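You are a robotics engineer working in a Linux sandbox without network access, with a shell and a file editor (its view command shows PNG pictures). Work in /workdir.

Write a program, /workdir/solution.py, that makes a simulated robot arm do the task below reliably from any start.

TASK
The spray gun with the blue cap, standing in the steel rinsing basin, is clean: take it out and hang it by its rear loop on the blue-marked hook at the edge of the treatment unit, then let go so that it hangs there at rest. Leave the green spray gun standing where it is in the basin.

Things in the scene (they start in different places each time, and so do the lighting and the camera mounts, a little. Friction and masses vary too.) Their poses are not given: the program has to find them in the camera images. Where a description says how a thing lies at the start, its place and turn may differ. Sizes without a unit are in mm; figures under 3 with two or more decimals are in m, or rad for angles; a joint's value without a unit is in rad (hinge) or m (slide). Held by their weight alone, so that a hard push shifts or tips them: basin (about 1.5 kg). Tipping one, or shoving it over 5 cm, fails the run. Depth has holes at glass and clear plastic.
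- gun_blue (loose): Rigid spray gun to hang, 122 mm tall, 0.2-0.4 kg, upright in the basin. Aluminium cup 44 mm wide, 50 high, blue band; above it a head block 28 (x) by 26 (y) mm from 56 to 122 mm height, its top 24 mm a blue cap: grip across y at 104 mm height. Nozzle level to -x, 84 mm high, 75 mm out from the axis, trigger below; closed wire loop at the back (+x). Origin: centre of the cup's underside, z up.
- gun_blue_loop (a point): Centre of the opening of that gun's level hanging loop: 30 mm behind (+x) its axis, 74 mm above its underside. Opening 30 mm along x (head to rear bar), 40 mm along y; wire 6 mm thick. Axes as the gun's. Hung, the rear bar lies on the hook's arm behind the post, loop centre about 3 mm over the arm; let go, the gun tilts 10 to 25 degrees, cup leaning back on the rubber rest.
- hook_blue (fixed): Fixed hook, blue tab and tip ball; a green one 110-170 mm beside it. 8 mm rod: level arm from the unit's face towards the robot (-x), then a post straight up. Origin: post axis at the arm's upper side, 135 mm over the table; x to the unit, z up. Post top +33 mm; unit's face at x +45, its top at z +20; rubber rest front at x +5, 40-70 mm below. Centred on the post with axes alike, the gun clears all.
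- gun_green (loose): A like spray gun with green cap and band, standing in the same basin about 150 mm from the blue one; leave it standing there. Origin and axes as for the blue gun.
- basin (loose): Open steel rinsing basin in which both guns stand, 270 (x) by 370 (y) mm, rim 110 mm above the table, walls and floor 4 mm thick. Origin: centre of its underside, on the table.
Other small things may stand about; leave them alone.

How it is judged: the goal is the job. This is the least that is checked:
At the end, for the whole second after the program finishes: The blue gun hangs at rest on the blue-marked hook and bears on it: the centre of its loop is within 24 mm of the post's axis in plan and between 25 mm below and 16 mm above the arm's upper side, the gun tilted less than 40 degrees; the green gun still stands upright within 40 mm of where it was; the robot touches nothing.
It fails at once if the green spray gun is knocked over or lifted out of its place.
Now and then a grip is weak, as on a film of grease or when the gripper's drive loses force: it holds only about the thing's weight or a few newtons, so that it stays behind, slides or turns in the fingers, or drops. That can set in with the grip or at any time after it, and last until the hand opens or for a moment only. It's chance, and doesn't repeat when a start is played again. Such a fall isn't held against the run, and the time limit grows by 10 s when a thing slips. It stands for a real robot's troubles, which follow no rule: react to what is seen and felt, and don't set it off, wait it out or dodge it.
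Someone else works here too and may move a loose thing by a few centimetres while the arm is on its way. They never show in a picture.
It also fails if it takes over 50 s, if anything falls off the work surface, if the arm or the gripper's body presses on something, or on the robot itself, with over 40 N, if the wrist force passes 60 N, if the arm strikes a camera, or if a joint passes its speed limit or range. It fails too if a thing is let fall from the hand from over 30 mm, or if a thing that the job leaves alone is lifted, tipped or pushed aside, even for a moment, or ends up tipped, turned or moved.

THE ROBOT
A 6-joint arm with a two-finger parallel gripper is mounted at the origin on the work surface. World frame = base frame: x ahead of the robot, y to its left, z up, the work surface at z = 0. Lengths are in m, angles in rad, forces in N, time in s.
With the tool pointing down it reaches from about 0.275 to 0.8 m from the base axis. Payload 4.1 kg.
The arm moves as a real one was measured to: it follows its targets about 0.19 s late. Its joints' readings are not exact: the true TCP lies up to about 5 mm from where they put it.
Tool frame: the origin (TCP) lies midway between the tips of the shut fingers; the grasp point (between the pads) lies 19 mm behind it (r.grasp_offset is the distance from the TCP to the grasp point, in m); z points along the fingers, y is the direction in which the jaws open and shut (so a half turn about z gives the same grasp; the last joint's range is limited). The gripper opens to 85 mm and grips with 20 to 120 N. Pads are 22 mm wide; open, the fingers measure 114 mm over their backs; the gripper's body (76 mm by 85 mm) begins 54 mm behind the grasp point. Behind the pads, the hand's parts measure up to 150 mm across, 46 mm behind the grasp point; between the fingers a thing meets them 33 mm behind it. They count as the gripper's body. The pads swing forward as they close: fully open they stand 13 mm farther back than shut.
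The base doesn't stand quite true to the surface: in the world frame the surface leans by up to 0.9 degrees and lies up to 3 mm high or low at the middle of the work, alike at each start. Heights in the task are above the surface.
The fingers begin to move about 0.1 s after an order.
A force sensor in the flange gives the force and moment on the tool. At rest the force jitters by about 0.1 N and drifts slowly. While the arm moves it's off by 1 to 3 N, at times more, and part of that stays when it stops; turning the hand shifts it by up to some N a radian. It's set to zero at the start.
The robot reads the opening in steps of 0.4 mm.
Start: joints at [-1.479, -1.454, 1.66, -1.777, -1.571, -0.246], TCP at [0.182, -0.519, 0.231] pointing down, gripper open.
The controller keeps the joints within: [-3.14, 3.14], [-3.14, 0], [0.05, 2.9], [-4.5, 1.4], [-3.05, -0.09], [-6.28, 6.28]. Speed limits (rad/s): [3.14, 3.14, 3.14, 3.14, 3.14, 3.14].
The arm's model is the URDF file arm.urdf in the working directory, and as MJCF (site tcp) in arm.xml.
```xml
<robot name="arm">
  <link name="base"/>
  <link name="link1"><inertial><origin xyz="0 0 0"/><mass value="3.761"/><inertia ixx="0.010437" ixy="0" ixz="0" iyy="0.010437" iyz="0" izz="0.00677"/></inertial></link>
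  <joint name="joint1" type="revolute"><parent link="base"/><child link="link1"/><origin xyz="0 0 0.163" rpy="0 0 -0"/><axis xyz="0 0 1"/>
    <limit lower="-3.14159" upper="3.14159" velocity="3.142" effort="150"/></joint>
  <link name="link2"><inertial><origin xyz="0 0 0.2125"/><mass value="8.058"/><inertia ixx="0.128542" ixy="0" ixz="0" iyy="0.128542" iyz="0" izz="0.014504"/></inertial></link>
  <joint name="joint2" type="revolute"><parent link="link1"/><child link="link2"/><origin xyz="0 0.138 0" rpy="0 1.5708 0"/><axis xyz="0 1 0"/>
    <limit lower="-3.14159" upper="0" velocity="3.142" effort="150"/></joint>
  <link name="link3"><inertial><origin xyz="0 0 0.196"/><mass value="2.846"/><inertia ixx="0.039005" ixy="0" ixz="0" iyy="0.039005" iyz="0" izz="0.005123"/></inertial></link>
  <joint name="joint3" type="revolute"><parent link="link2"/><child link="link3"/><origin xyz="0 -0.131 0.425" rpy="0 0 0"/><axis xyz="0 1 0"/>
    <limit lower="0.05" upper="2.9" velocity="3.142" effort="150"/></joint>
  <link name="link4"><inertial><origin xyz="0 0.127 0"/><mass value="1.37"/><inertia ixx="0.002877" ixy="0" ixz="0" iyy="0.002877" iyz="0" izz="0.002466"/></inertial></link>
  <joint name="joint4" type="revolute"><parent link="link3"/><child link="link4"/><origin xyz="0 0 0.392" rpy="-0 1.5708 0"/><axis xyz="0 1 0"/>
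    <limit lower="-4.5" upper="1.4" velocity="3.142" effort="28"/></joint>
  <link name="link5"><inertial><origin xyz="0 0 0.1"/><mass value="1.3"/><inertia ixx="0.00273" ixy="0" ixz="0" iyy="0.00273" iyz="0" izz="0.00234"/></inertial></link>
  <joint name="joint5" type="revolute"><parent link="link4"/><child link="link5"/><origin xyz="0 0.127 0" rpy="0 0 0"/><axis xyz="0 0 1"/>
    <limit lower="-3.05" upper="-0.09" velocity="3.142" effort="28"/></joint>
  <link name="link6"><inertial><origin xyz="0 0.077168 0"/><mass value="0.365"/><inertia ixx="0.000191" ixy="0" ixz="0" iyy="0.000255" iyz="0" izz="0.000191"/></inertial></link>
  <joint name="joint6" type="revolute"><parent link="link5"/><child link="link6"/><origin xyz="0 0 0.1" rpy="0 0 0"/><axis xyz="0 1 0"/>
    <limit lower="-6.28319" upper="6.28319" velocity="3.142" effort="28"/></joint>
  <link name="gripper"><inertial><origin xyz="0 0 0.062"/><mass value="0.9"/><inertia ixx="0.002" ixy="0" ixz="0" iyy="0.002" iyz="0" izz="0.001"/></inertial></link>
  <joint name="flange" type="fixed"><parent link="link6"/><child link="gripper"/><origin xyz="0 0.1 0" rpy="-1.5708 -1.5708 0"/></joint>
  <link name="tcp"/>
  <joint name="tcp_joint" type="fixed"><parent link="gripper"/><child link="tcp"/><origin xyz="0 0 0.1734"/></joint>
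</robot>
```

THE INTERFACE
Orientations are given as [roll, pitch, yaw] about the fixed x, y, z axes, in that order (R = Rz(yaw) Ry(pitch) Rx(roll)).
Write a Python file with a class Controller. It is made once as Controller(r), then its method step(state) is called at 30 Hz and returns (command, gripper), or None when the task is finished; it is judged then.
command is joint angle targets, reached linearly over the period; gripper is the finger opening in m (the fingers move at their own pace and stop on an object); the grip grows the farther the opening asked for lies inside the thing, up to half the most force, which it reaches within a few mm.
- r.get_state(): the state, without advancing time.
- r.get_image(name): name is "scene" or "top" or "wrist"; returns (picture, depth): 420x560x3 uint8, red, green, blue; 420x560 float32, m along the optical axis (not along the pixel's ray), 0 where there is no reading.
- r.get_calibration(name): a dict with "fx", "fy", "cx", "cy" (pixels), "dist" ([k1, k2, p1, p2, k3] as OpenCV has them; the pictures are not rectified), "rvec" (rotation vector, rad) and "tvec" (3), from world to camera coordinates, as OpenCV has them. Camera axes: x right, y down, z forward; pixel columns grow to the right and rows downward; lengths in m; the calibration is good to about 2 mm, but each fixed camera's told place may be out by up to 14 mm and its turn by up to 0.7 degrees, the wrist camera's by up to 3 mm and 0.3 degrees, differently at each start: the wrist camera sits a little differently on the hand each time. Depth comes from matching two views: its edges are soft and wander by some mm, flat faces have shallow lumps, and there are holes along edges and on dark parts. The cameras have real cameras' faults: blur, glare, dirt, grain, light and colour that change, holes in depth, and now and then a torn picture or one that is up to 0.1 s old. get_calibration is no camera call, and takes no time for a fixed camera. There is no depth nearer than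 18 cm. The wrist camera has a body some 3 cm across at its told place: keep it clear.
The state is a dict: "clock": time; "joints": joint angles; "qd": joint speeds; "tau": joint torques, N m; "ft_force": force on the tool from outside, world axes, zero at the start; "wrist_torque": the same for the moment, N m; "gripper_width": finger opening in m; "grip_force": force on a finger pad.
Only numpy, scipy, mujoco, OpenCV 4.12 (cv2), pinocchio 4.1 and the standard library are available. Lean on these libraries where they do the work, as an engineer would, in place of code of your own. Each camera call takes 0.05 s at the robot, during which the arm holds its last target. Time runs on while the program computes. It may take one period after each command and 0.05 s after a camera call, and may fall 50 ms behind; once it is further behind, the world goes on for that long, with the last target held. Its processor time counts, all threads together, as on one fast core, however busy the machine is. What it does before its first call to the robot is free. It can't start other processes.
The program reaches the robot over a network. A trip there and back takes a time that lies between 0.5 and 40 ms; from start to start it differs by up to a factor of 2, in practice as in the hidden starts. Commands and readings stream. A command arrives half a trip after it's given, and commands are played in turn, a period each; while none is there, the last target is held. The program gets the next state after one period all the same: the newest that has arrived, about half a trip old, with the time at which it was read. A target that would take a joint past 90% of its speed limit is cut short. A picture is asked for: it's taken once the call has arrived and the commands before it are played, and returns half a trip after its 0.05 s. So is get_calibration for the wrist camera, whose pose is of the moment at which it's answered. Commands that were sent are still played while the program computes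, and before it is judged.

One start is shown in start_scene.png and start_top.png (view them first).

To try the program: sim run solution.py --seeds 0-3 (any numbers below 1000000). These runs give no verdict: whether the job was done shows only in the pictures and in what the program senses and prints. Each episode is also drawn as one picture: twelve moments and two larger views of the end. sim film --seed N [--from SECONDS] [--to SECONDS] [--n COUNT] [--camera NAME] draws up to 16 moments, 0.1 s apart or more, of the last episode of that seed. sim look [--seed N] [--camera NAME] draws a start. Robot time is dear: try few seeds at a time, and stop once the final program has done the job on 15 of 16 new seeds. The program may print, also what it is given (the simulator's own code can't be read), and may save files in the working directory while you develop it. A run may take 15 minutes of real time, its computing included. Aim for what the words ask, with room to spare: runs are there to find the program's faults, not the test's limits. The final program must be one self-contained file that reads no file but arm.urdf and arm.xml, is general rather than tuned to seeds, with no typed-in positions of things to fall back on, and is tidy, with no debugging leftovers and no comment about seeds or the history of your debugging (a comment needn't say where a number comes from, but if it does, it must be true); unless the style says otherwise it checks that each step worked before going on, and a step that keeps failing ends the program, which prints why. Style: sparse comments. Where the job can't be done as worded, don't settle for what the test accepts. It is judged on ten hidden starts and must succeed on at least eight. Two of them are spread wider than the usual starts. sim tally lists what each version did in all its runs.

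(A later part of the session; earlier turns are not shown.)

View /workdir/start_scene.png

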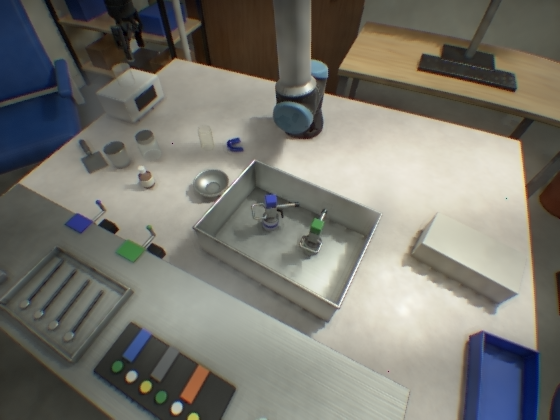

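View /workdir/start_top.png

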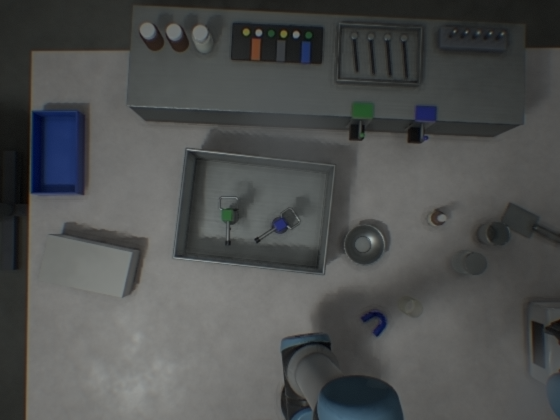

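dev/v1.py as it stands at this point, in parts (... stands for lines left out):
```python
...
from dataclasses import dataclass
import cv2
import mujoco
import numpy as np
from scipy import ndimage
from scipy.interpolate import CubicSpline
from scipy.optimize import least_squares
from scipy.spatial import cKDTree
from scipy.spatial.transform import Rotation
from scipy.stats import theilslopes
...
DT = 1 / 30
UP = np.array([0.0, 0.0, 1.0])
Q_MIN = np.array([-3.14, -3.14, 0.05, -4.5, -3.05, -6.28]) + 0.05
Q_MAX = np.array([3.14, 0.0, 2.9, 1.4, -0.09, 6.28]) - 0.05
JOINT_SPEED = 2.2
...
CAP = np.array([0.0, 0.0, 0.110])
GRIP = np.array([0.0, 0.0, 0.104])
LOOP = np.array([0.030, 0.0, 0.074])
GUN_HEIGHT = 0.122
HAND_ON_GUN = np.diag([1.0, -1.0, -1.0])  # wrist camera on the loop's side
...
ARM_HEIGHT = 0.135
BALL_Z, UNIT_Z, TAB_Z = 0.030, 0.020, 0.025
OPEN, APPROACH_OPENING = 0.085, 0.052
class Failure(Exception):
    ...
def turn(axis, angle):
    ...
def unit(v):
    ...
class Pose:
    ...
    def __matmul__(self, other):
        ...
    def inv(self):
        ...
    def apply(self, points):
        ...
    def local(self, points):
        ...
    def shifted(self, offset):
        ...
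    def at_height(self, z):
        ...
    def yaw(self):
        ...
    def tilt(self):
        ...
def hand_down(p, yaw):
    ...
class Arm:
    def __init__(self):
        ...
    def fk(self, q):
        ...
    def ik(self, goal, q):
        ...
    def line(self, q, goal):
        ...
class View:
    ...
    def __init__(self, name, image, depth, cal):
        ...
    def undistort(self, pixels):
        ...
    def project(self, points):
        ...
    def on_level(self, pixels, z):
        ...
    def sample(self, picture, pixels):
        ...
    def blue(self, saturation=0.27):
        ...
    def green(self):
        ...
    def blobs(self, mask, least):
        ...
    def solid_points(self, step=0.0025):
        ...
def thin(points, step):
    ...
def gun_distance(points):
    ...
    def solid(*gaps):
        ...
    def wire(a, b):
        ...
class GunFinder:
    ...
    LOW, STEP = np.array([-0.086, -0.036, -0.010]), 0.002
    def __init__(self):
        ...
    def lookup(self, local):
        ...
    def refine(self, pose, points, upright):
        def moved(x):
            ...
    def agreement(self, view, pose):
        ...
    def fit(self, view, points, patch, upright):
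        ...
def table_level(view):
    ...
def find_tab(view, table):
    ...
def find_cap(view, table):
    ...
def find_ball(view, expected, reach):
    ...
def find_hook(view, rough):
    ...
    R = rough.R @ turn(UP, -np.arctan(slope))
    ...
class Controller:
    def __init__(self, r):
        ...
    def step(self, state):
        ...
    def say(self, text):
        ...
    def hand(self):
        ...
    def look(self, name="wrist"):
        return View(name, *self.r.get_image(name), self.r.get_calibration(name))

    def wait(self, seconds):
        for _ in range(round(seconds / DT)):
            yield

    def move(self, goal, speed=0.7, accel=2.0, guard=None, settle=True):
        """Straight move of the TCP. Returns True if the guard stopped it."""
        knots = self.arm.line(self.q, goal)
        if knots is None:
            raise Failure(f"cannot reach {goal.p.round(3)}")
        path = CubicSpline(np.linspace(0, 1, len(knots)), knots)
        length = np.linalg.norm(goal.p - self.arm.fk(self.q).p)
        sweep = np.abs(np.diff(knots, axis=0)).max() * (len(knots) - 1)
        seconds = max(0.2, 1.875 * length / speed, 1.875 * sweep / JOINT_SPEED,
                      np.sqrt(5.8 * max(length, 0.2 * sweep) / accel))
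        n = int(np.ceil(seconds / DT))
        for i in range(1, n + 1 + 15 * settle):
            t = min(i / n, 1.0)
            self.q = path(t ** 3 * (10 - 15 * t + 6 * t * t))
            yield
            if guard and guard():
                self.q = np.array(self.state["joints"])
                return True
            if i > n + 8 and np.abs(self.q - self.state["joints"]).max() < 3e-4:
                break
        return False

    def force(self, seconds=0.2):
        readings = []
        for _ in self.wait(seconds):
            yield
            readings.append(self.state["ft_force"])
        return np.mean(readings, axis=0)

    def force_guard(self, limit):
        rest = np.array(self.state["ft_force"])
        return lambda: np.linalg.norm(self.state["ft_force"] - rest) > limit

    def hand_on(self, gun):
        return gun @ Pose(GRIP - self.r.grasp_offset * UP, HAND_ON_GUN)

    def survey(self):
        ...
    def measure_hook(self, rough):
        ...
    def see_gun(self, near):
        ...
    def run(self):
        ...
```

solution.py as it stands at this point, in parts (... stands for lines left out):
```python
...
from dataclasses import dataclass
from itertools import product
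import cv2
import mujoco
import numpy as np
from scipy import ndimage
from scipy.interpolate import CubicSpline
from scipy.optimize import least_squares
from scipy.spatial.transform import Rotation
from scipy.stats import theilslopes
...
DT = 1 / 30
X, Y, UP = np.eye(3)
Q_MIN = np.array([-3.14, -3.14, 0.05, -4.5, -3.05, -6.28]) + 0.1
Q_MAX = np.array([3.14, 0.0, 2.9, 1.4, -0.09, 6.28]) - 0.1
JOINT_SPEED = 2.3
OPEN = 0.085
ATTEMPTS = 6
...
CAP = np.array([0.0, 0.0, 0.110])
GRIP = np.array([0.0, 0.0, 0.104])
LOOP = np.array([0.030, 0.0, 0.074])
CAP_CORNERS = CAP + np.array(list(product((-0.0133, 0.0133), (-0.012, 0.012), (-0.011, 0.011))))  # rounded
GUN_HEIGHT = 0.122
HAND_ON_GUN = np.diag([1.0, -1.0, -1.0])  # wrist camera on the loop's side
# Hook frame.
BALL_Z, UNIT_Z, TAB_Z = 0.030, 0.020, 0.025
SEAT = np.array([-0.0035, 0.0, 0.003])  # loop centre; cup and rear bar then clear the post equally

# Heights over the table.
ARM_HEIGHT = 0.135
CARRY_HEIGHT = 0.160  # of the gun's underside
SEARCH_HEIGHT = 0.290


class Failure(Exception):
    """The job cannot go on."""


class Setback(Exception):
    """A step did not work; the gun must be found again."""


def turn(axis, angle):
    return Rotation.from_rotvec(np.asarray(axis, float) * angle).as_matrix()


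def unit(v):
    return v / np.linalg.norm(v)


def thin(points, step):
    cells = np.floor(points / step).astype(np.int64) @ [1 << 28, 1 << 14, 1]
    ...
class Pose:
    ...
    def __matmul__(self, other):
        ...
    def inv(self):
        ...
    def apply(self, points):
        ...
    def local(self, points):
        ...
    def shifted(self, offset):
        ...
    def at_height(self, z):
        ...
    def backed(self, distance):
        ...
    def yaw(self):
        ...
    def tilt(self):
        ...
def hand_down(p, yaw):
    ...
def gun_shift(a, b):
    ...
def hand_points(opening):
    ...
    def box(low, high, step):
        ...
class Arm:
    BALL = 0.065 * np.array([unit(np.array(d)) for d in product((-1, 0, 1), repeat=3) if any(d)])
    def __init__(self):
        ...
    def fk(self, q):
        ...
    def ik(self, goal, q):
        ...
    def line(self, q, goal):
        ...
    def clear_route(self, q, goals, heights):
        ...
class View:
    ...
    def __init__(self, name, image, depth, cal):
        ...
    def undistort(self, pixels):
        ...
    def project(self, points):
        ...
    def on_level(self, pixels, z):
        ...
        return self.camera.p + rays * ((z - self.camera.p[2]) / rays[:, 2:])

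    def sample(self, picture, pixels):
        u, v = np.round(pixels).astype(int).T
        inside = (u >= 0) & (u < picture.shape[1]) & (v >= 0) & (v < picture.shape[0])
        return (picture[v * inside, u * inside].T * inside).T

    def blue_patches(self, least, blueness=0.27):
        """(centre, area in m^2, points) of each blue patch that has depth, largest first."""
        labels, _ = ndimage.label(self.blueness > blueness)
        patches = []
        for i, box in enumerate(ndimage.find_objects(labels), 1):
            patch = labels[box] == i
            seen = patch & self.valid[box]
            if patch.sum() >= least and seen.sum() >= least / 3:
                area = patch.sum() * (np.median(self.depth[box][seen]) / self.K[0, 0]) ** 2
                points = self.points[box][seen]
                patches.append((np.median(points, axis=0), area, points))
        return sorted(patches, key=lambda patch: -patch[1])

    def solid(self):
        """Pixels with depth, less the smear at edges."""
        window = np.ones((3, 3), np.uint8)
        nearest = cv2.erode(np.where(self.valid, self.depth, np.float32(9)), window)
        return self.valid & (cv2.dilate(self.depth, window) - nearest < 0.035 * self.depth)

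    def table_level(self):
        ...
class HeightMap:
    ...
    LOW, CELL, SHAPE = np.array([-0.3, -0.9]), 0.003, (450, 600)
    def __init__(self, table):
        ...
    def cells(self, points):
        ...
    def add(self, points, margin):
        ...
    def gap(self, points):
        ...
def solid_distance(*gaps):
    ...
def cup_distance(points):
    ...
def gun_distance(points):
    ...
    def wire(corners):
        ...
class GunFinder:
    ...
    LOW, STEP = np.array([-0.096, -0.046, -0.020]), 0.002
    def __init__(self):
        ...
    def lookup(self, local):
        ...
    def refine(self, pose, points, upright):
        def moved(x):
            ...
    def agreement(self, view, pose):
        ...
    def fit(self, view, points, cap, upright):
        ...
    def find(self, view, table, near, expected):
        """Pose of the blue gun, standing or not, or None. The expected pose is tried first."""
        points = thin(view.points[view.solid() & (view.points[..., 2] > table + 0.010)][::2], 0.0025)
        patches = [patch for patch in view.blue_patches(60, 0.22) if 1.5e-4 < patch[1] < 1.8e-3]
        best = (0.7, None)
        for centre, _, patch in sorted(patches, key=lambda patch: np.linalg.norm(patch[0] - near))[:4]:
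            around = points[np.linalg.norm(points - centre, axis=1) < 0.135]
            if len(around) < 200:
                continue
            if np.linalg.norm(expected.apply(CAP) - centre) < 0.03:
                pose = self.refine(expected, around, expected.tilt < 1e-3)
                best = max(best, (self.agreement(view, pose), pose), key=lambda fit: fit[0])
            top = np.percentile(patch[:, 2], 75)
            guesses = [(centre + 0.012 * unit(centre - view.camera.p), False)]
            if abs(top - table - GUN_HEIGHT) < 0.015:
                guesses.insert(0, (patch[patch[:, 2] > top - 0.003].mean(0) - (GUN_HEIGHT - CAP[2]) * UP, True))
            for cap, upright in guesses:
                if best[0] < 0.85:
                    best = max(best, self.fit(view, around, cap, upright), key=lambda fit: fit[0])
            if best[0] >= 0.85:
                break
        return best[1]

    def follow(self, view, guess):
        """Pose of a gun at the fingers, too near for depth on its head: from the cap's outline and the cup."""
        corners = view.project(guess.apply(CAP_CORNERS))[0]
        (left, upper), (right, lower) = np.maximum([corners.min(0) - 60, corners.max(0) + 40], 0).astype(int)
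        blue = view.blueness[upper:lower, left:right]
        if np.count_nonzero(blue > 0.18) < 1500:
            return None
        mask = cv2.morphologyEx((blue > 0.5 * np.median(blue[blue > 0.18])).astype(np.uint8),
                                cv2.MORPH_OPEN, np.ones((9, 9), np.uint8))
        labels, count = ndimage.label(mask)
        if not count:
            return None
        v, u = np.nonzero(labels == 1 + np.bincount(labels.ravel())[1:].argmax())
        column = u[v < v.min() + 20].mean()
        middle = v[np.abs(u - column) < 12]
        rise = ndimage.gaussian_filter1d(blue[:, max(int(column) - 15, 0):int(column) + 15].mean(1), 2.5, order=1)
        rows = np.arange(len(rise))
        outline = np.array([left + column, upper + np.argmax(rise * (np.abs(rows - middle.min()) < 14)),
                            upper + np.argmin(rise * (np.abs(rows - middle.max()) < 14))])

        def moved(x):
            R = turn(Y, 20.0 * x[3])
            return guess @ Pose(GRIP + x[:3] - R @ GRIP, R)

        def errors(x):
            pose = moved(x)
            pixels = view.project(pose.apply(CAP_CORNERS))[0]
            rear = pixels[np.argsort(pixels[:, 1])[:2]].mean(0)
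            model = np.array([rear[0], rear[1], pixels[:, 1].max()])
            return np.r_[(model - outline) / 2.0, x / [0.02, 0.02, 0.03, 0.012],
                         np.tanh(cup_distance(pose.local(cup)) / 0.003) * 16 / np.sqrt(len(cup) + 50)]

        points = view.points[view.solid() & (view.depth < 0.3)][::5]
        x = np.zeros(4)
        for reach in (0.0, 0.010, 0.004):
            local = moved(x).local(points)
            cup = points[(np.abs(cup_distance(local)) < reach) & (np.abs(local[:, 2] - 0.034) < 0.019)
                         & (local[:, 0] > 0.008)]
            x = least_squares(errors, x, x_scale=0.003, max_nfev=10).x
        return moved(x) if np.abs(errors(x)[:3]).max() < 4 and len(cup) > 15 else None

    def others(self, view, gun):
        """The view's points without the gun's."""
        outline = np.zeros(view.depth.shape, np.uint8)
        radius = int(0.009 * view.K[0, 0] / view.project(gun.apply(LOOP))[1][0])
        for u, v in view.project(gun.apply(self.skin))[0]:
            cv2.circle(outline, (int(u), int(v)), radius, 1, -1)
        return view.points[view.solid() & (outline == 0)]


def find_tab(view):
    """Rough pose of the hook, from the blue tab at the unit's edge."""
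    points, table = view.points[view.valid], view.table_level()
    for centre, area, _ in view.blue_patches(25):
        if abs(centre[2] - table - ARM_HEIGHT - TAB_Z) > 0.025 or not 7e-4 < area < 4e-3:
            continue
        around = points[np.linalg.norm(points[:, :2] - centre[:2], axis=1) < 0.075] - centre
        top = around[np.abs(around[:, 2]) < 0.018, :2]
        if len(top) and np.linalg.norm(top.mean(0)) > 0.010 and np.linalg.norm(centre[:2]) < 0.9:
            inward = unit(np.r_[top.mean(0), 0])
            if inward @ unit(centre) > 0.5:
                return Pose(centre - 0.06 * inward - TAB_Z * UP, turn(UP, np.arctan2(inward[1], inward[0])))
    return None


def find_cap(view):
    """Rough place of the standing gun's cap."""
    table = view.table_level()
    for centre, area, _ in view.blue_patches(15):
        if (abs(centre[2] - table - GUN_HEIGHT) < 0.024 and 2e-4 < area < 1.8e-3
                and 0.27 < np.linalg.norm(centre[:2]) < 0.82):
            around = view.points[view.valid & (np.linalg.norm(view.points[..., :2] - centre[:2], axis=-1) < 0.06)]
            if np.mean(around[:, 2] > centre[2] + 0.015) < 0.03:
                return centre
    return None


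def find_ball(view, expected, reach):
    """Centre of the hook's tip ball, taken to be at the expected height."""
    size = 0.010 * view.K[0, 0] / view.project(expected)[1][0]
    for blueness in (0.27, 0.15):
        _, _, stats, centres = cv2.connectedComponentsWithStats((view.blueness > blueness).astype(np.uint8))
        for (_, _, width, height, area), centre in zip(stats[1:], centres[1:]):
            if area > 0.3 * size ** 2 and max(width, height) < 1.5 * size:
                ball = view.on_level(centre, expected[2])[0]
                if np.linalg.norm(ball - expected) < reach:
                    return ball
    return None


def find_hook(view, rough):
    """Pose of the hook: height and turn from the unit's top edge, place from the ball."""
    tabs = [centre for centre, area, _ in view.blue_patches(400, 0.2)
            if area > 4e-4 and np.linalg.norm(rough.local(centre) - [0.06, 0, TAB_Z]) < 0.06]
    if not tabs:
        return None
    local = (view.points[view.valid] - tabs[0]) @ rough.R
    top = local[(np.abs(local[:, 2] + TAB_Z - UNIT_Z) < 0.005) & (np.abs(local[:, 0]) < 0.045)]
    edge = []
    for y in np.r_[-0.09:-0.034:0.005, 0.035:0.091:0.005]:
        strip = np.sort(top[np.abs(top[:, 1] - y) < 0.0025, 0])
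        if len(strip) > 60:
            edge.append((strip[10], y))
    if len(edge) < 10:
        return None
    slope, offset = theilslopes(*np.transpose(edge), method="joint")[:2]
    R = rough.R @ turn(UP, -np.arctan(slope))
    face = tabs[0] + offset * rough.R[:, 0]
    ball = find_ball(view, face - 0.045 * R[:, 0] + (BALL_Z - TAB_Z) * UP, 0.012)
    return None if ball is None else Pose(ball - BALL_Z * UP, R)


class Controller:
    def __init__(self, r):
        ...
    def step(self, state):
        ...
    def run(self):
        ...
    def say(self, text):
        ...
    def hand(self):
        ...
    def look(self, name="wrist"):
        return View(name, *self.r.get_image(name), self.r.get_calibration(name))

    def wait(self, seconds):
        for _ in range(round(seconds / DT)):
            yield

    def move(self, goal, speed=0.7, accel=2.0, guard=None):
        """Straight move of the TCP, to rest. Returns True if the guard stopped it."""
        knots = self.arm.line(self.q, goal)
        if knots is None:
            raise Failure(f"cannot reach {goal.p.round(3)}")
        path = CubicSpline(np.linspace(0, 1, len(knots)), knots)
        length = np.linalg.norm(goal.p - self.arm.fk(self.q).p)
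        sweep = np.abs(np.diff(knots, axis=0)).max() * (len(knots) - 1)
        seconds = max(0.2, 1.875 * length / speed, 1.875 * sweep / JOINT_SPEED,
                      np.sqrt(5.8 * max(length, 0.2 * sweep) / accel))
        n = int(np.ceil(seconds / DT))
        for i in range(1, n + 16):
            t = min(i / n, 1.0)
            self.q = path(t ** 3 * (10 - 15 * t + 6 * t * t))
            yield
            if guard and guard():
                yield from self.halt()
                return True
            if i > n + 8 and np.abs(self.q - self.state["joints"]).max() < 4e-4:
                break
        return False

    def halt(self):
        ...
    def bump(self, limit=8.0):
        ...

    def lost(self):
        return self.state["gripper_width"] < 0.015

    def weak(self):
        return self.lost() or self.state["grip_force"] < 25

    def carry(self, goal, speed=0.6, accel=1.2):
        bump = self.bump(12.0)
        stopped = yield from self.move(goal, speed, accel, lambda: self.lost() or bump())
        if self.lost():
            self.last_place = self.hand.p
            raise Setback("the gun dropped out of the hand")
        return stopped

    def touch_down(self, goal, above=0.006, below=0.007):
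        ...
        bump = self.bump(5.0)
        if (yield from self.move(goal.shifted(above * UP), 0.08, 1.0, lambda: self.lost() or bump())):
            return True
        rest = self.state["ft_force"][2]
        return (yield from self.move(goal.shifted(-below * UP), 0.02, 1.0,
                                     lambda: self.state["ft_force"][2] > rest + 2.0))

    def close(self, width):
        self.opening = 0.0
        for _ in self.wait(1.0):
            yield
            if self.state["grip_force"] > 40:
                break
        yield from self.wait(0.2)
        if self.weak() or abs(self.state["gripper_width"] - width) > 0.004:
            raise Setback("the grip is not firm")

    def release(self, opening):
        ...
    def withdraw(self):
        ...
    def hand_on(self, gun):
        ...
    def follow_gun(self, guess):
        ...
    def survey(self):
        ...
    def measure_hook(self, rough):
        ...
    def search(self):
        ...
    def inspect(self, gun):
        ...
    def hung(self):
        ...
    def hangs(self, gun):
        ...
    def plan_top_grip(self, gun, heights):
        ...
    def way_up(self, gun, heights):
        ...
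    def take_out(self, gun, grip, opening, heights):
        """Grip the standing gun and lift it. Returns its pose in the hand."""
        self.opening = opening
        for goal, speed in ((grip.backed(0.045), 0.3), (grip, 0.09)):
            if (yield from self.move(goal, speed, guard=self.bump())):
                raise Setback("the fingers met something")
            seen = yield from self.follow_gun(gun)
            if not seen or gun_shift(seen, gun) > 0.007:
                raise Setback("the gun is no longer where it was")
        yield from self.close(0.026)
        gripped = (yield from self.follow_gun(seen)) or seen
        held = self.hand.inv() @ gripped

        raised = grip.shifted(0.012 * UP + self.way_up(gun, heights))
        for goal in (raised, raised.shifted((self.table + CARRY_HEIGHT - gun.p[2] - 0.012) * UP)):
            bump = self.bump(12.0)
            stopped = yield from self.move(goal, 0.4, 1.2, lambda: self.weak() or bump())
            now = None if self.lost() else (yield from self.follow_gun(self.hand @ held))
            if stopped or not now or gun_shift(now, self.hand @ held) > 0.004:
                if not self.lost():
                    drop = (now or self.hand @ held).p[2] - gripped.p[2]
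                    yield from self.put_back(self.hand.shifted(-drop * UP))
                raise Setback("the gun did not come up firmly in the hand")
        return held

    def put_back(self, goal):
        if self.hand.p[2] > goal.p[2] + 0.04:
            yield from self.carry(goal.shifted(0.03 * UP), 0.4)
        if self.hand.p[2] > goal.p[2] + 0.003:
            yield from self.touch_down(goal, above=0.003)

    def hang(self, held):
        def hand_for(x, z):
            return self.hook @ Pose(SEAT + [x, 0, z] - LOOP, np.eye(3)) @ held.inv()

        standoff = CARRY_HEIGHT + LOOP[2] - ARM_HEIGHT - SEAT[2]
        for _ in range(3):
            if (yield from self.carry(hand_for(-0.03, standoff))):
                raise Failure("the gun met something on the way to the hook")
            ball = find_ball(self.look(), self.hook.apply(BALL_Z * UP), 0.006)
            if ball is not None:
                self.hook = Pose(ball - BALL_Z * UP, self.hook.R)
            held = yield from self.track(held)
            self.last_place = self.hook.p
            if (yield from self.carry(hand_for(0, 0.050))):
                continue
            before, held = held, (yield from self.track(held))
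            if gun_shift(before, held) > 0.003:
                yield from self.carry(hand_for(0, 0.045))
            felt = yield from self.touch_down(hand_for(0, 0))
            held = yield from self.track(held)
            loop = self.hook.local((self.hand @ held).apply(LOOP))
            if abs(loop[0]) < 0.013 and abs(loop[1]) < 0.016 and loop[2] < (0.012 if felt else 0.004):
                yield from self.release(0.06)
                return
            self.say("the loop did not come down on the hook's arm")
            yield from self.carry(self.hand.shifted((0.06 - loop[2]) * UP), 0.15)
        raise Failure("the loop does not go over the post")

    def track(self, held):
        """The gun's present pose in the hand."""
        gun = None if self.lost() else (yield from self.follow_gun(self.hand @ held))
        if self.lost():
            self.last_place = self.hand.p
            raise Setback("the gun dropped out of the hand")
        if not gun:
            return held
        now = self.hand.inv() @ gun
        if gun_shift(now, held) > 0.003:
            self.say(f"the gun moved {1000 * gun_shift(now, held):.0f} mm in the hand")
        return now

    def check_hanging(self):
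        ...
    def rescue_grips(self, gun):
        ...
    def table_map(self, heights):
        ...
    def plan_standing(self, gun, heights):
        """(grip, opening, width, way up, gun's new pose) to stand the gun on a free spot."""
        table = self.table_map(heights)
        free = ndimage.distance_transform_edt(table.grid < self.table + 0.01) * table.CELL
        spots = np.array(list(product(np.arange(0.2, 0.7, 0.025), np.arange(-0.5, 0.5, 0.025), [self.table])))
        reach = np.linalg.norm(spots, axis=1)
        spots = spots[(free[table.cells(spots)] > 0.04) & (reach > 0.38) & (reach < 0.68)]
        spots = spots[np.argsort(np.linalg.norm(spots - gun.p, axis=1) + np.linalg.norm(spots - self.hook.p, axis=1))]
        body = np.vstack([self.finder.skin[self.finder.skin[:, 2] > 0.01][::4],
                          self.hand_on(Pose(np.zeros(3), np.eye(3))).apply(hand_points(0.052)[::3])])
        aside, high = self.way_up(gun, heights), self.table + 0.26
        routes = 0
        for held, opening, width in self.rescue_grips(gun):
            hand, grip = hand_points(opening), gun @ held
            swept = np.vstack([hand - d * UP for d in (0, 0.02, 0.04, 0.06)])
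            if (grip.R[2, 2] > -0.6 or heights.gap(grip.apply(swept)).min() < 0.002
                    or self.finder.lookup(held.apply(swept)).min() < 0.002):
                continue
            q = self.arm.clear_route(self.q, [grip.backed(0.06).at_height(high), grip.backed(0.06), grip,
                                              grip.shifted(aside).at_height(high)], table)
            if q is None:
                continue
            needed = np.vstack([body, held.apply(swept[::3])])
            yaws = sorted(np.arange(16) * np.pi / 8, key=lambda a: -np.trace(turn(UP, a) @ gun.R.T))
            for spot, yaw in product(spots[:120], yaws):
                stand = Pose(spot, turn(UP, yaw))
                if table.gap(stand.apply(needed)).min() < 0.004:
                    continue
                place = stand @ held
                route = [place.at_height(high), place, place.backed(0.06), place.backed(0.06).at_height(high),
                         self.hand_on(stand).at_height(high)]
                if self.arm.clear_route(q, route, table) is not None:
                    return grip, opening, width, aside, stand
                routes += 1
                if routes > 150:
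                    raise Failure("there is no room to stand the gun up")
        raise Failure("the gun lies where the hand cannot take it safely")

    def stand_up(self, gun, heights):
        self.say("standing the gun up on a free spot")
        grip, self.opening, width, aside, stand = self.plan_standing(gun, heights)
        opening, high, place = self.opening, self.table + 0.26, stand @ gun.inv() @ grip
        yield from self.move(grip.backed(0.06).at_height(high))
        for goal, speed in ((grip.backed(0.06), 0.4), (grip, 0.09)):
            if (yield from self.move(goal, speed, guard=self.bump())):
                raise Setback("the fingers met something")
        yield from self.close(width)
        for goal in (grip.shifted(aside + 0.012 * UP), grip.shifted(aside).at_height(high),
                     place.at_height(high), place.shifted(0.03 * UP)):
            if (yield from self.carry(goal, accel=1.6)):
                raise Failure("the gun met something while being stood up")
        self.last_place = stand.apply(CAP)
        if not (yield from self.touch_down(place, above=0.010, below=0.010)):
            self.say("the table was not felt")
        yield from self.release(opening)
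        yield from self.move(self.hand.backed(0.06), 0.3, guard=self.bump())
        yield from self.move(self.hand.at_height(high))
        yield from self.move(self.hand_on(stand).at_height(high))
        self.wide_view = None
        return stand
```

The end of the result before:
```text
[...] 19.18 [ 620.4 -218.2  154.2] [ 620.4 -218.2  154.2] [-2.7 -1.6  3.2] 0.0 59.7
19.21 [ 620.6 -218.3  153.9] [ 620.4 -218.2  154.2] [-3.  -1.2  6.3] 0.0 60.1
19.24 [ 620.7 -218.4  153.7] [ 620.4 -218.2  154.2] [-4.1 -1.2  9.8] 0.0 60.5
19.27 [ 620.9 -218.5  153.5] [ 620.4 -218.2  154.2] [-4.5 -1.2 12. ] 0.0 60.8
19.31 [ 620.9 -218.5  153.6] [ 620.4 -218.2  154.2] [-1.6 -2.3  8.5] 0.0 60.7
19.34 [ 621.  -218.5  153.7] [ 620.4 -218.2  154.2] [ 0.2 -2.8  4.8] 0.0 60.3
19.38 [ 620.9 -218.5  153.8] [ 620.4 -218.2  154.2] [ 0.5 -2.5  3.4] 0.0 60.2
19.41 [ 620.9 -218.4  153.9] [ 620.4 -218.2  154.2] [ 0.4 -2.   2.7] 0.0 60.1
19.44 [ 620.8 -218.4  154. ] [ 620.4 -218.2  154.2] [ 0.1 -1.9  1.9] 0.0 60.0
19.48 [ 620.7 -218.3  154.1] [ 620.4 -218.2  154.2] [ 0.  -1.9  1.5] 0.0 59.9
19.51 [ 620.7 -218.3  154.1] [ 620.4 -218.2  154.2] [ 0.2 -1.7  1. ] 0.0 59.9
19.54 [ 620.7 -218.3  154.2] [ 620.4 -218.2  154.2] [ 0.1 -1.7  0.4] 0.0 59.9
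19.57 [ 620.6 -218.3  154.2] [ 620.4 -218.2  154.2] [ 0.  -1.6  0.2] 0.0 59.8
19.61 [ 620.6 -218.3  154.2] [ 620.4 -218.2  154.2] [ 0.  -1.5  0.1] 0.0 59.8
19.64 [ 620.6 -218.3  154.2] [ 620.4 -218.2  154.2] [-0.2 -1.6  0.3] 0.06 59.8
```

```bash
cd /workdir; python - <<'E'
s=open('solution.py').read()
def R(a,b):
    global s
    assert s.count(a)==1,a
    s=s.replace(a,b)
def between(a,b,new):
    global s
    i=s.index(a); j=s.index(b,i); s=s[:i]+new+s[j:]
between('''        """The view's points without the gun's."""''','''        radius = int''','''        """The view's points without the gun's and without the smear around the fingers."""
        holes = cv2.morphologyEx((~view.valid).astype(np.uint8), cv2.MORPH_OPEN, np.ones((15, 15), np.uint8))
        outline = cv2.dilate(holes, np.ones((25, 25), np.uint8))
''')
between('''    def move(self, goal''','''    def bump(''','''    def move(self, goal, speed=0.7, accel=2.0, guard=None, settle=True):
        """Straight move of the TCP. Returns True if the guard stopped it."""
        knots = self.arm.line(self.q, goal)
        if knots is None:
            raise Failure(f"cannot reach {goal.p.round(3)}")
        path = CubicSpline(np.linspace(0, 1, len(knots)), knots)
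        length = np.linalg.norm(goal.p - self.arm.fk(self.q).p)
        sweep = np.abs(np.diff(knots, axis=0)).max() * (len(knots) - 1)
        stretch = max(length, 0.25 * sweep) / accel
        cruise = max(length / speed, sweep / JOINT_SPEED, np.sqrt(stretch), DT)
        rate = np.convolve(np.ones(int(np.ceil(cruise / DT))), np.ones(3 + int(stretch / cruise / DT)))
        targets = path(np.cumsum(rate) / rate.sum())
        for i in range(len(targets) + (17 if settle else 3)):
            self.q = targets[min(i, len(targets) - 1)]
            yield
            if guard and guard():
                yield from self.halt()
                return True
            if i > len(targets) + 9 and np.abs(self.q - self.state["joints"]).max() < 4e-4:
                break
        return False

    def halt(self):
        """Take back the targets that the lagging arm has not reached yet."""
        reached = np.array(self.state["joints"])
        for i in range(30):
            self.q = self.q + np.clip(reached - self.q, -1.5 * DT, 1.5 * DT)
            yield
            if i > 6 and np.abs(self.state["qd"]).max() < 0.01:
                break

''')
between('''    def carry(self''','''    def close(''','''    def check_held(self):
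        if self.lost():
            self.last_place = self.hand.p
            raise Setback("the gun dropped out of the hand")

    def carry(self, goal, speed=0.5, accel=1.0, settle=True):
        """Move with the gun in the hand. Returns True if it met something."""
        bump = self.bump(12.0)
        stopped = yield from self.move(goal, speed, accel, lambda: self.lost() or bump(), settle)
        self.check_held()
        return stopped

    def touch_down(self, goal, above, below):
        """Lower the hand until the load is borne. Returns True if that was felt."""
        bump = self.bump(5.0)
        if self.hand.p[2] > goal.p[2] + above:
            if (yield from self.move(goal.shifted(above * UP), 0.07, 0.5, lambda: self.lost() or bump())):
                return True
        rest = self.state["ft_force"][2]
        return (yield from self.move(goal.shifted(-below * UP), 0.011, 0.5,
                                     lambda: self.state["ft_force"][2] > rest + 2.0))

''')
between('''        raised = grip.shifted(''','''    def hang(self''','''        raised = grip.shifted(0.012 * UP + self.way_up(gun, heights))
        for goal in (raised, raised.shifted((self.table + CARRY_HEIGHT - gun.p[2] - 0.012) * UP)):
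            bump = self.bump(12.0)
            stopped = yield from self.move(goal, 0.35, 1.0, lambda: self.weak() or bump())
            now = None if stopped else (yield from self.follow_gun(self.hand @ held))
            if stopped or (now and gun_shift(now, self.hand @ held) > 0.004):
                yield from self.put_back(held, gripped.p[2])
                raise Setback("the gun did not come up firmly in the hand")
        return held

    def put_back(self, held, floor):
        height = (self.hand @ held).p[2] - floor
        if height > 0.05:
            yield from self.carry(self.hand.shifted((0.04 - height) * UP), 0.4)
        self.check_held()
        gun = yield from self.follow_gun(self.hand @ held)
        height = (gun or self.hand @ held).p[2] - floor
        if height > 0.002:
            yield from self.touch_down(self.hand.shifted(-height * UP), 0.004 if gun else 0.04, 0.003)

''')
R("self.touch_down(hand_for(0, 0))","self.touch_down(hand_for(0, 0), 0.005, 0.006)")
R('''        if self.lost():
            self.last_place = self.hand.p
            raise Setback("the gun dropped out of the hand")
        if not gun:''','''        self.check_held()
        if not gun:''')
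R("(grip.backed(0.045), 0.3), (grip, 0.09))","(grip.backed(0.045), 0.2), (grip, 0.08))")
between('''        routes = 0''','''            if q is None:''','''        final, routes = self.hand_on(self.hook), 0
        for held, opening, width in self.rescue_grips(gun):
            hand, grip = hand_points(opening), gun @ held
            swept = np.vstack([hand - d * UP for d in (0, 0.02, 0.04, 0.06)])
            if (grip.R[2, 2] > -0.6 or self.finder.lookup(held.apply(swept)).min() < 0.002
                    or heights.gap(grip.apply(np.vstack([swept, hand_points(width)]))).min() < 0.003):
                continue
            q = self.arm.clear_route(self.q, [grip.backed(0.06).at_height(low), grip.backed(0.06), grip,
                                              grip.shifted(aside).at_height(high)], table)
''')
R("aside, high = self.way_up(gun, heights), self.table + 0.26","aside, low, high = self.way_up(gun, heights), self.table + CLEAR_HEIGHT, self.table + TURN_HEIGHT")
between('''            yaws = sorted(''','''                if table.gap(stand''','''            turns = sorted(self.finder.upright[::4],
                           key=lambda R: turn_between(R, gun.R) + turn_between(R @ HAND_ON_GUN, final.R))
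            for spot, R in product(spots[:120], turns):
                stand = Pose(spot, R)
''')
R('''place.backed(0.06).at_height(high),
                         self.hand_on(stand).at_height(high)]''','''place.backed(0.06).at_height(low),
                         self.hand_on(stand).at_height(low)]''')
s=s[:s.index("    def stand_up(")]+'''    def stand_up(self, gun, heights):
        self.say("standing the gun up on a free spot")
        grip, opening, width, aside, stand = self.plan_standing(gun, heights)
        low, high, place = self.table + CLEAR_HEIGHT, self.table + TURN_HEIGHT, stand @ gun.inv() @ grip
        self.opening = opening
        yield from self.move(grip.backed(0.06).at_height(low), settle=False)
        yield from self.move(grip.backed(0.06), 0.4, settle=False)
        if (yield from self.move(grip, 0.08, 0.5, self.bump())):
            raise Setback("the fingers met something")
        yield from self.close(width)
        for goal in (grip.shifted(aside + 0.012 * UP), grip.shifted(aside).at_height(high),
                     place.at_height(high), place.shifted(0.03 * UP)):
            if (yield from self.carry(goal, accel=1.6, settle=False)):
                raise Failure("the gun met something while being stood up")
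        yield from self.wait(0.2)
        self.last_place = stand.apply(CAP)
        if not (yield from self.touch_down(place, 0.009, 0.012)):
            self.say("the table was not felt")
        yield from self.release(opening)
        yield from self.move(self.hand.backed(0.06), 0.25, settle=False)
        yield from self.move(place.backed(0.06).at_height(low), settle=False)
        self.wide_view = None
        return stand
'''
R("SEARCH_HEIGHT = 0.290\n","CLEAR_HEIGHT = 0.195  # of the TCP, as are the next two\nTURN_HEIGHT = 0.250\nSEARCH_HEIGHT = 0.290\n")
R('''def unit(v):''','''def turn_between(A, B):
    return Rotation.from_matrix(A @ B.T).magnitude()


def unit(v):''')
open('solution.py','w').write(s)
E
cat > dev/k.py <<'E'
import sys; sys.path.insert(0,'.')
from solution import *; import pickle,glob,time
np.set_printoptions(precision=3,suppress=True,linewidth=200)
class r: grasp_offset=.0187
C=Controller(r); F=C.finder; A=C.arm; N=Pose(np.zeros(3),np.eye(3))
drops='557470 860692 203602 226772 320545 502199'.split()
for f in sorted(glob.glob('data/r_*')):
    V,L=pickle.load(open(f,'rb')); W=[]
    C.overview=View(*V[0][:4]); rough=find_tab(C.overview); cap=find_cap(C.overview)
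    for k in range(1,8):
        C.hook=find_hook(View(*V[k][:4]),rough)
        if C.hook and A.fk(V[k+1][4]['joints']).p[1]>0: break
    C.table=C.hook.p[2]-.135; H=HeightMap(C.table-.005)
    for j,m in ((k+1,0),(k+2,.003)):
        w=View(*V[j][:4]); g=F.find(w,C.table,cap,N); H.add(F.others(w,g),m)
    p=C.plan_top_grip(g,H); print(f,k,p and p[1],'%.3f'%H.gap(C.hand_on(g).apply(hand_points(.052))).min(),C.way_up(g,H))
    if f[7:-4] in drops:
        v=[v for v in V if v[0]=='wrist'][-1]; w=View(*v[:4]); C.q=v[4]['joints']; g=F.find(w,C.table,A.fk(C.q).p,N); H=HeightMap(C.table-.005); H.add(F.others(w,g),.003); t=time.time()
        try: gr,o,wd,a,st=C.plan_standing(g,H); print('   rescue',g.p,gr.tilt,o,a,st.p,st.yaw,time.time()-t)
        except Failure as e: print('   ',e,g.p,g.tilt,time.time()-t)
E
OMP_NUM_THREADS=1 python dev/k.py
```

```text
data/r_190197.pkl 1 0.052 0.088 [0. 0. 0.]
data/r_191251.pkl 3 0.052 0.088 [0. 0. 0.]
Traceback (most recent call last):
  File "/workdir/dev/k.py", line 11, in <module>
    C.hook=find_hook(View(*V[k][:4]),rough)
           ~~~~~~~~~^^^^^^^^^^^^^^^^^^^^^^^
  File "/workdir/solution.py", line 483, in find_hook
    if area > 4e-4 and np.linalg.norm(rough.local(centre) - [0.06, 0, TAB_Z]) < 0.06]
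                                      ^^^^^^^^^^^
AttributeError: 'NoneType' object has no attribute 'local'
```

```bash
cd /workdir; cat > dev/l.py <<'E'
import sys; sys.path.insert(0,'.')
from solution import *; import pickle,glob
np.set_printoptions(precision=3,suppress=True,linewidth=200)
S=[]
for f in sorted(glob.glob('data/r_*')):
    V,L=pickle.load(open(f,'rb')); S+=[(f,v[:4]) for v in V[:2] if v[0]!='wrist']
for f in sorted(glob.glob('data/cap_*')):
    D=pickle.load(open(f,'rb')); S+=[(f,(n,*D[n])) for n in ('top','scene')]
for f,v in S:
    w=View(*v); t=find_tab(w); c=find_cap(w); print(f,v[0],t and (t.p,round(t.yaw,2)),c)
    if t is None or c is None:
        print('   ',w.table_level(),[(p[0],int(p[1]*1e6)) for p in w.blue_patches(15) if .08<p[0][2]<.2]); cv2.imwrite('pics/a.png',np.hstack([w.image[...,::-1],np.dstack([w.blueness*400]*3).clip(0,255).astype(np.uint8),np.dstack([w.valid*255]*3).astype(np.uint8)]))
E
python dev/l.py
```

View /workdir/pics/a.png

```text
data/r_190197.pkl top (array([ 0.646, -0.044,  0.144]), np.float64(-0.06)) [0.48  0.28  0.137]
data/r_191251.pkl top (array([ 0.629, -0.079,  0.138]), np.float64(-0.0)) [0.434 0.28  0.126]
data/r_203602.pkl top None [0.527 0.336 0.12 ]
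    -0.0006297404784765259 [(array([0.527, 0.336, 0.12 ]), 895), (array([0.866, 0.049, 0.171]), 388), (array([ 0.703, -0.219,  0.158]), 103)]
data/r_203602.pkl scene (array([ 0.648, -0.219,  0.133]), np.float64(0.06)) [0.522 0.346 0.121]
data/r_215012809.pkl top (array([ 0.646, -0.244,  0.147]), np.float64(-0.02)) [0.481 0.347 0.135]
data/r_215012825.pkl top (array([ 0.669, -0.187,  0.127]), np.float64(0.1)) [0.486 0.147 0.11 ]
data/r_215012857.pkl top (array([ 0.652, -0.28 ,  0.139]), np.float64(0.04)) [0.489 0.272 0.124]
data/r_226772.pkl top (array([ 0.632, -0.241,  0.128]), np.float64(0.02)) [0.431 0.253 0.117]
data/r_233978.pkl top (array([ 0.645, -0.221,  0.142]), np.float64(-0.04)) [0.374 0.338 0.128]
data/r_312282.pkl top (array([ 0.659, -0.103,  0.14 ]), np.float64(-0.03)) [0.418 0.292 0.121]
data/r_320545.pkl top (array([ 0.67 , -0.145,  0.127]), np.float64(0.08)) [0.529 0.081 0.107]
data/r_383107.pkl top (array([ 0.684, -0.236,  0.132]), np.float64(0.13)) [0.393 0.225 0.123]
data/r_426839.pkl top (array([ 0.667, -0.087,  0.14 ]), np.float64(0.05)) [0.472 0.246 0.125]
data/r_435138.pkl top (array([ 0.677, -0.266,  0.14 ]), np.float64(0.02)) [0.472 0.267 0.127]
data/r_466868.pkl top (array([ 0.632, -0.192,  0.123]), np.float64(-0.05)) [0.498 0.268 0.111]
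data/r_502199.pkl top None [0.497 0.19  0.122]
    -0.002314186267246665 [(array([0.827, 0.114, 0.167]), 1429), (array([0.497, 0.19 , 0.122]), 374)]
data/r_502199.pkl scene (array([ 0.644, -0.156,  0.137]), np.float64(0.09)) [0.513 0.2   0.122]
data/r_557470.pkl top (array([ 0.635, -0.117,  0.15 ]), np.float64(0.01)) [0.482 0.29  0.132]
data/r_588457.pkl top (array([ 0.689, -0.281,  0.145]), np.float64(0.11)) [0.502 0.079 0.12 ]
data/r_600682.pkl top (array([ 0.681, -0.167,  0.14 ]), np.float64(-0.06)) [0.406 0.381 0.129]
data/r_673544.pkl top (array([ 0.661, -0.085,  0.13 ]), np.float64(-0.06)) [0.466 0.236 0.114]
data/r_679104.pkl top (array([ 0.666, -0.086,  0.145]), np.float64(0.02)) [0.416 0.235 0.13 ]
data/r_746970.pkl top (array([ 0.677, -0.051,  0.144]), np.float64(-0.09)) [0.452 0.054 0.117]
data/r_806837.pkl top (array([ 0.663, -0.054,  0.131]), np.float64(-0.02)) [0.426 0.209 0.119]
data/r_828308.pkl top (array([ 0.659, -0.075,  0.129]), np.float64(-0.06)) [0.508 0.297 0.114]
data/r_838844.pkl top (array([ 0.674, -0.09 ,  0.145]), np.float64(0.0)) [0.476 0.084 0.119]
data/r_860692.pkl top (array([ 0.653, -0.114,  0.141]), np.float64(0.04)) [0.441 0.15  0.126]
data/r_867787.pkl top (array([ 0.643, -0.069,  0.128]), np.float64(0.05)) [0.407 0.086 0.112]
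data/r_949360.pkl top (array([ 0.665, -0.082,  0.136]), np.float64(0.1)) [0.412 0.249 0.122]
data/r_992234.pkl top (array([ 0.657, -0.19 ,  0.138]), np.float64(-0.03)) [0.571 0.302 0.122]
data/cap_1799214714143.pkl top (array([ 0.652, -0.28 ,  0.139]), np.float64(0.04)) [0.489 0.272 0.124]
data/cap_1799214714143.pkl scene (array([ 0.656, -0.27 ,  0.132]), np.float64(0.1)) [0.493 0.286 0.116]
data/cap_1799214714204.pkl top (array([ 0.646, -0.244,  0.147]), np.float64(-0.02)) [0.481 0.347 0.135]
data/cap_1799214714204.pkl scene (array([ 0.635, -0.239,  0.124]), np.float64(0.07)) [0.469 0.355 0.118]
data/cap_1799214714301.pkl top (array([ 0.669, -0.187,  0.127]), np.float64(0.1)) [0.486 0.147 0.11 ]
data/cap_1799214714301.pkl scene (array([ 0.689, -0.208,  0.132]), np.float64(0.16)) [0.511 0.129 0.117]
data/cap_1799214715997.pkl top (array([ 0.656, -0.238,  0.136]), np.float64(-0.06)) [0.532 0.219 0.126]
data/cap_1799214715997.pkl scene (array([ 0.645, -0.244,  0.143]), np.float64(0.04)) [0.523 0.215 0.137]
data/cap_1799214720138.pkl top (array([ 0.661, -0.085,  0.13 ]), np.float64(-0.06)) [0.466 0.236 0.114]
data/cap_1799214720138.pkl scene (array([ 0.67 , -0.094,  0.14 ]), np.float64(0.05)) [0.471 0.23  0.125]
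data/cap_1799214720200.pkl top (array([ 0.632, -0.192,  0.123]), np.float64(-0.05)) [0.498 0.268 0.111]
data/cap_1799214720200.pkl scene (array([ 0.638, -0.204,  0.144]), np.float64(0.09)) [0.499 0.265 0.135]
```

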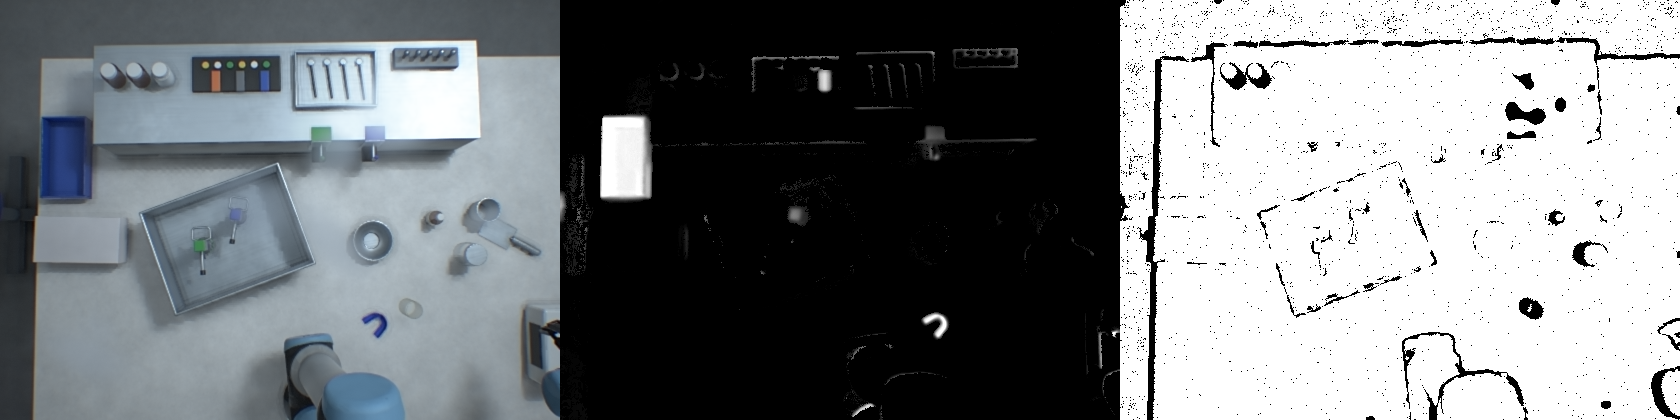

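```bash
cd /workdir; python - <<'E'
s=open('solution.py').read()
def R(a,b):
    global s
    assert s.count(a)==1,a
    s=s.replace(a,b)
def between(a,b,new):
    global s
    i=s.index(a); j=s.index(b,i); s=s[:i]+new+s[j:]
between("def find_tab","def find_ball",'''def find_tab(view):
    """Rough pose of the hook, from the blue tab at the unit's near edge."""
    points, table = view.points[view.valid], view.table_level()
    for centre, area, _ in view.blue_patches(25):
        if abs(centre[2] - table - ARM_HEIGHT - TAB_Z) > 0.025 or not 7e-4 < area < 4e-3:
            continue
        around = points[np.linalg.norm(points[:, :2] - centre[:2], axis=1) < 0.075] - centre
        top = around[np.abs(around[:, 2]) < 0.018] * [1, 1, 0]
        if len(top) and top.mean(0) @ unit(centre) > 0.009 and np.count_nonzero(around[:, 2] < -0.04) > 5:
            inward = unit(top.mean(0))
            return Pose(centre - 0.06 * inward - TAB_Z * UP, turn(UP, np.arctan2(inward[1], inward[0])))
    return None


def find_cap(view):
    """Rough place of the standing gun's cap."""
    points, table = view.points[view.valid], view.table_level()
    for centre, area, _ in view.blue_patches(15):
        if (abs(centre[2] - table - GUN_HEIGHT) < 0.024 and 2e-4 < area < 1.8e-3
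                and 0.27 < np.linalg.norm(centre[:2]) < 0.82):
            around = points[np.linalg.norm(points[:, :2] - centre[:2], axis=1) < 0.06]
            if np.mean(around[:, 2] > centre[2] + 0.015) < 0.03:
                return centre
    return None


''')
between("    def blue_patches","    def solid(",'''    def blue_patches(self, least):
        """(centre, area in m^2, points) of the blue patches that have depth; pale ones, as under glare, last."""
        for blueness in (0.26, 0.17, 0.11):
            labels, _ = ndimage.label(self.blueness > blueness)
            boxes, sizes = ndimage.find_objects(labels), np.bincount(labels.ravel())[1:]
            for i in sorted(np.flatnonzero(sizes >= least), key=lambda i: -sizes[i]):
                seen = (labels[boxes[i]] == i + 1) & self.valid[boxes[i]]
                if seen.sum() >= least / 3:
                    area = sizes[i] * (np.median(self.depth[boxes[i]][seen]) / self.K[0, 0]) ** 2
                    points = self.points[boxes[i]][seen]
                    yield np.median(points, axis=0), area, points

''')
R('''        patches = [patch for patch in view.blue_patches(60, 0.22) if 1.5e-4 < patch[1] < 1.8e-3]
''','''        patches = []
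        for centre, area, patch in view.blue_patches(60):
            if 2e-4 < area < 1.8e-3 and all(np.linalg.norm(centre - other) > 0.015 for other, _ in patches):
                patches.append((centre, patch))
''')
R("for centre, _, patch in sorted(patches, key=lambda patch: np.linalg.norm(patch[0] - near))[:4]:","for centre, patch in sorted(patches, key=lambda found: np.linalg.norm(found[0] - near))[:4]:")
R("view.blue_patches(400, 0.2)","view.blue_patches(400)")
R("for blueness in (0.27, 0.15):","for blueness in (0.26, 0.17, 0.11):")
R('''np.count_nonzero(blue > 0.18) < 1500''','''np.count_nonzero(blue > 0.13) < 1500''')
R('''np.median(blue[blue > 0.18])''','''np.median(blue[blue > 0.13])''')
open('solution.py','w').write(s)
s=open('dev/k.py').read()
s=s.replace("for k in range(1,8):","rough=rough or find_tab(View(*V[1][:4]))\n    for k in range(1,8):\n        if V[k][0]!='wrist': continue")
open('dev/k.py','w').write(s)
E
python dev/l.py | grep -A1 -e None -e 203602 -e 502199 -e scene;  OMP_NUM_THREADS=1 python dev/k.py; OMP_NUM_THREADS=1 python dev/h.py 2>&1 | head -8
```

```text
data/r_203602.pkl top (array([ 0.651, -0.206,  0.134]), np.float64(-0.36)) [0.527 0.336 0.12 ]
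data/r_203602.pkl scene (array([ 0.648, -0.219,  0.133]), np.float64(0.06)) [0.522 0.346 0.12 ]
data/r_215012809.pkl top (array([ 0.646, -0.244,  0.147]), np.float64(-0.02)) [0.481 0.347 0.135]
--
data/r_502199.pkl top (array([ 0.63 , -0.167,  0.137]), np.float64(0.22)) [0.497 0.19  0.122]
data/r_502199.pkl scene (array([ 0.644, -0.156,  0.137]), np.float64(0.09)) [0.513 0.2   0.122]
data/r_557470.pkl top (array([ 0.634, -0.116,  0.15 ]), np.float64(0.0)) [0.482 0.29  0.132]
--
data/cap_1799214714143.pkl scene (array([ 0.656, -0.27 ,  0.132]), np.float64(0.1)) [0.493 0.286 0.116]
data/cap_1799214714204.pkl top (array([ 0.646, -0.244,  0.147]), np.float64(-0.02)) [0.481 0.347 0.135]
data/cap_1799214714204.pkl scene (array([ 0.635, -0.239,  0.124]), np.float64(0.07)) [0.47  0.355 0.117]
data/cap_1799214714301.pkl top (array([ 0.669, -0.187,  0.127]), np.float64(0.1)) [0.486 0.147 0.11 ]
data/cap_1799214714301.pkl scene (array([ 0.689, -0.208,  0.132]), np.float64(0.16)) [0.51  0.129 0.116]
data/cap_1799214715997.pkl top (array([ 0.656, -0.238,  0.136]), np.float64(-0.06)) [0.533 0.22  0.125]
data/cap_1799214715997.pkl scene (array([ 0.644, -0.244,  0.143]), np.float64(0.04)) [0.523 0.215 0.137]
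data/cap_1799214720138.pkl top (array([ 0.661, -0.084,  0.13 ]), np.float64(-0.06)) [0.466 0.236 0.114]
data/cap_1799214720138.pkl scene (array([ 0.67 , -0.094,  0.14 ]), np.float64(0.05)) [0.471 0.23  0.125]
data/cap_1799214720200.pkl top (array([ 0.632, -0.192,  0.123]), np.float64(-0.05)) [0.498 0.268 0.111]
data/cap_1799214720200.pkl scene (array([ 0.638, -0.204,  0.144]), np.float64(0.09)) [0.499 0.265 0.135]
data/r_190197.pkl 1 0.052 0.088 [0. 0. 0.]
data/r_191251.pkl 3 0.052 0.088 [0. 0. 0.]
data/r_203602.pkl 4 0.052 0.088 [0. 0. 0.]
    the gun lies where the hand cannot take it safely [ 0.587 -0.128  0.026] 1.581616969128787 0.10563135147094727
data/r_215012809.pkl 1 0.052 0.087 [0. 0. 0.]
data/r_215012825.pkl 3 0.052 0.089 [0. 0. 0.]
data/r_215012857.pkl 1 0.052 0.082 [0. 0. 0.]
data/r_226772.pkl 3 0.052 0.088 [0. 0. 0.]
   rescue [ 0.551 -0.248  0.024] 2.626657665923731 0.057999999999999996 [0. 0. 0.] [ 0.25  -0.375  0.005] 2.0943951023931953 0.28257107734680176
data/r_233978.pkl 1 0.052 0.088 [0. 0. 0.]
data/r_312282.pkl 1 0.052 0.088 [0. 0. 0.]
data/r_320545.pkl 3 0.052 0.087 [0. 0. 0.]
    the gun lies where the hand cannot take it safely [0.504 0.125 0.031] 1.5711962064952183 0.10488057136535645
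data/r_383107.pkl 1 0.052 0.087 [0. 0. 0.]
data/r_426839.pkl 1 0.052 0.026 [0. 0. 0.]
data/r_435138.pkl 1 0.052 0.086 [0. 0. 0.]
data/r_466868.pkl 3 0.052 0.088 [0. 0. 0.]
data/r_502199.pkl 2 0.052 0.088 [0. 0. 0.]
    the gun lies where the hand cannot take it safely [0.491 0.193 0.03 ] 1.5565818302564407 0.1076500415802002
data/r_557470.pkl 1 0.052 0.088 [0. 0. 0.]
   rescue [ 0.521 -0.099  0.024] 3.1059300055701713 0.057999999999999996 [0. 0. 0.] [ 0.225 -0.4    0.006] 2.0943951023931953 0.44576144218444824
data/r_588457.pkl 1 0.052 0.088 [0. 0. 0.]
data/r_600682.pkl 1 0.052 0.038 [0. 0. 0.]
data/r_673544.pkl 3 0.052 0.088 [0. 0. 0.]
data/r_679104.pkl 1 0.052 0.087 [0. 0. 0.]
data/r_746970.pkl 1 0.052 0.086 [0. 0. 0.]
data/r_806837.pkl 1 0.052 0.087 [0. 0. 0.]
data/r_828308.pkl 1 0.052 0.087 [0. 0. 0.]
data/r_838844.pkl 1 0.052 0.087 [0. 0. 0.]
data/r_860692.pkl 1 0.052 0.087 [0. 0. 0.]
    the gun lies where the hand cannot take it safely [ 0.564 -0.129  0.024] 1.5854649248296748 0.17908191680908203
data/r_867787.pkl 1 0.052 0.088 [0. 0. 0.]
data/r_949360.pkl 1 0.052 0.071 [0. 0. 0.]
data/r_992234.pkl 1 0.052 0.087 [0. 0. 0.]
182 1033
557470 0.6745090484619141 (np.float64(0.9395604395604396), array([521.7, -99.2,  24. ]), np.float64(73.98945096798562))
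746970 0.5763289928436279 None
860692 0.6938297748565674 (np.float64(1.0), array([ 563.7, -128.1,   23.7]), np.float64(90.77653117552097))
203602 0.12592291831970215 (np.float64(0.9835164835164836), array([ 586.9, -128.1,   26.5]), np.float64(90.54017685417632))
226772 0.6938152313232422 (np.float64(0.9945054945054945), array([ 551.5, -248. ,   24. ]), np.float64(91.58120710057938))
320545 0.7321269512176514 (np.float64(0.989010989010989), array([504.5, 125.1,  31.2]), np.float64(90.00764262905409))
Traceback (most recent call last):
```

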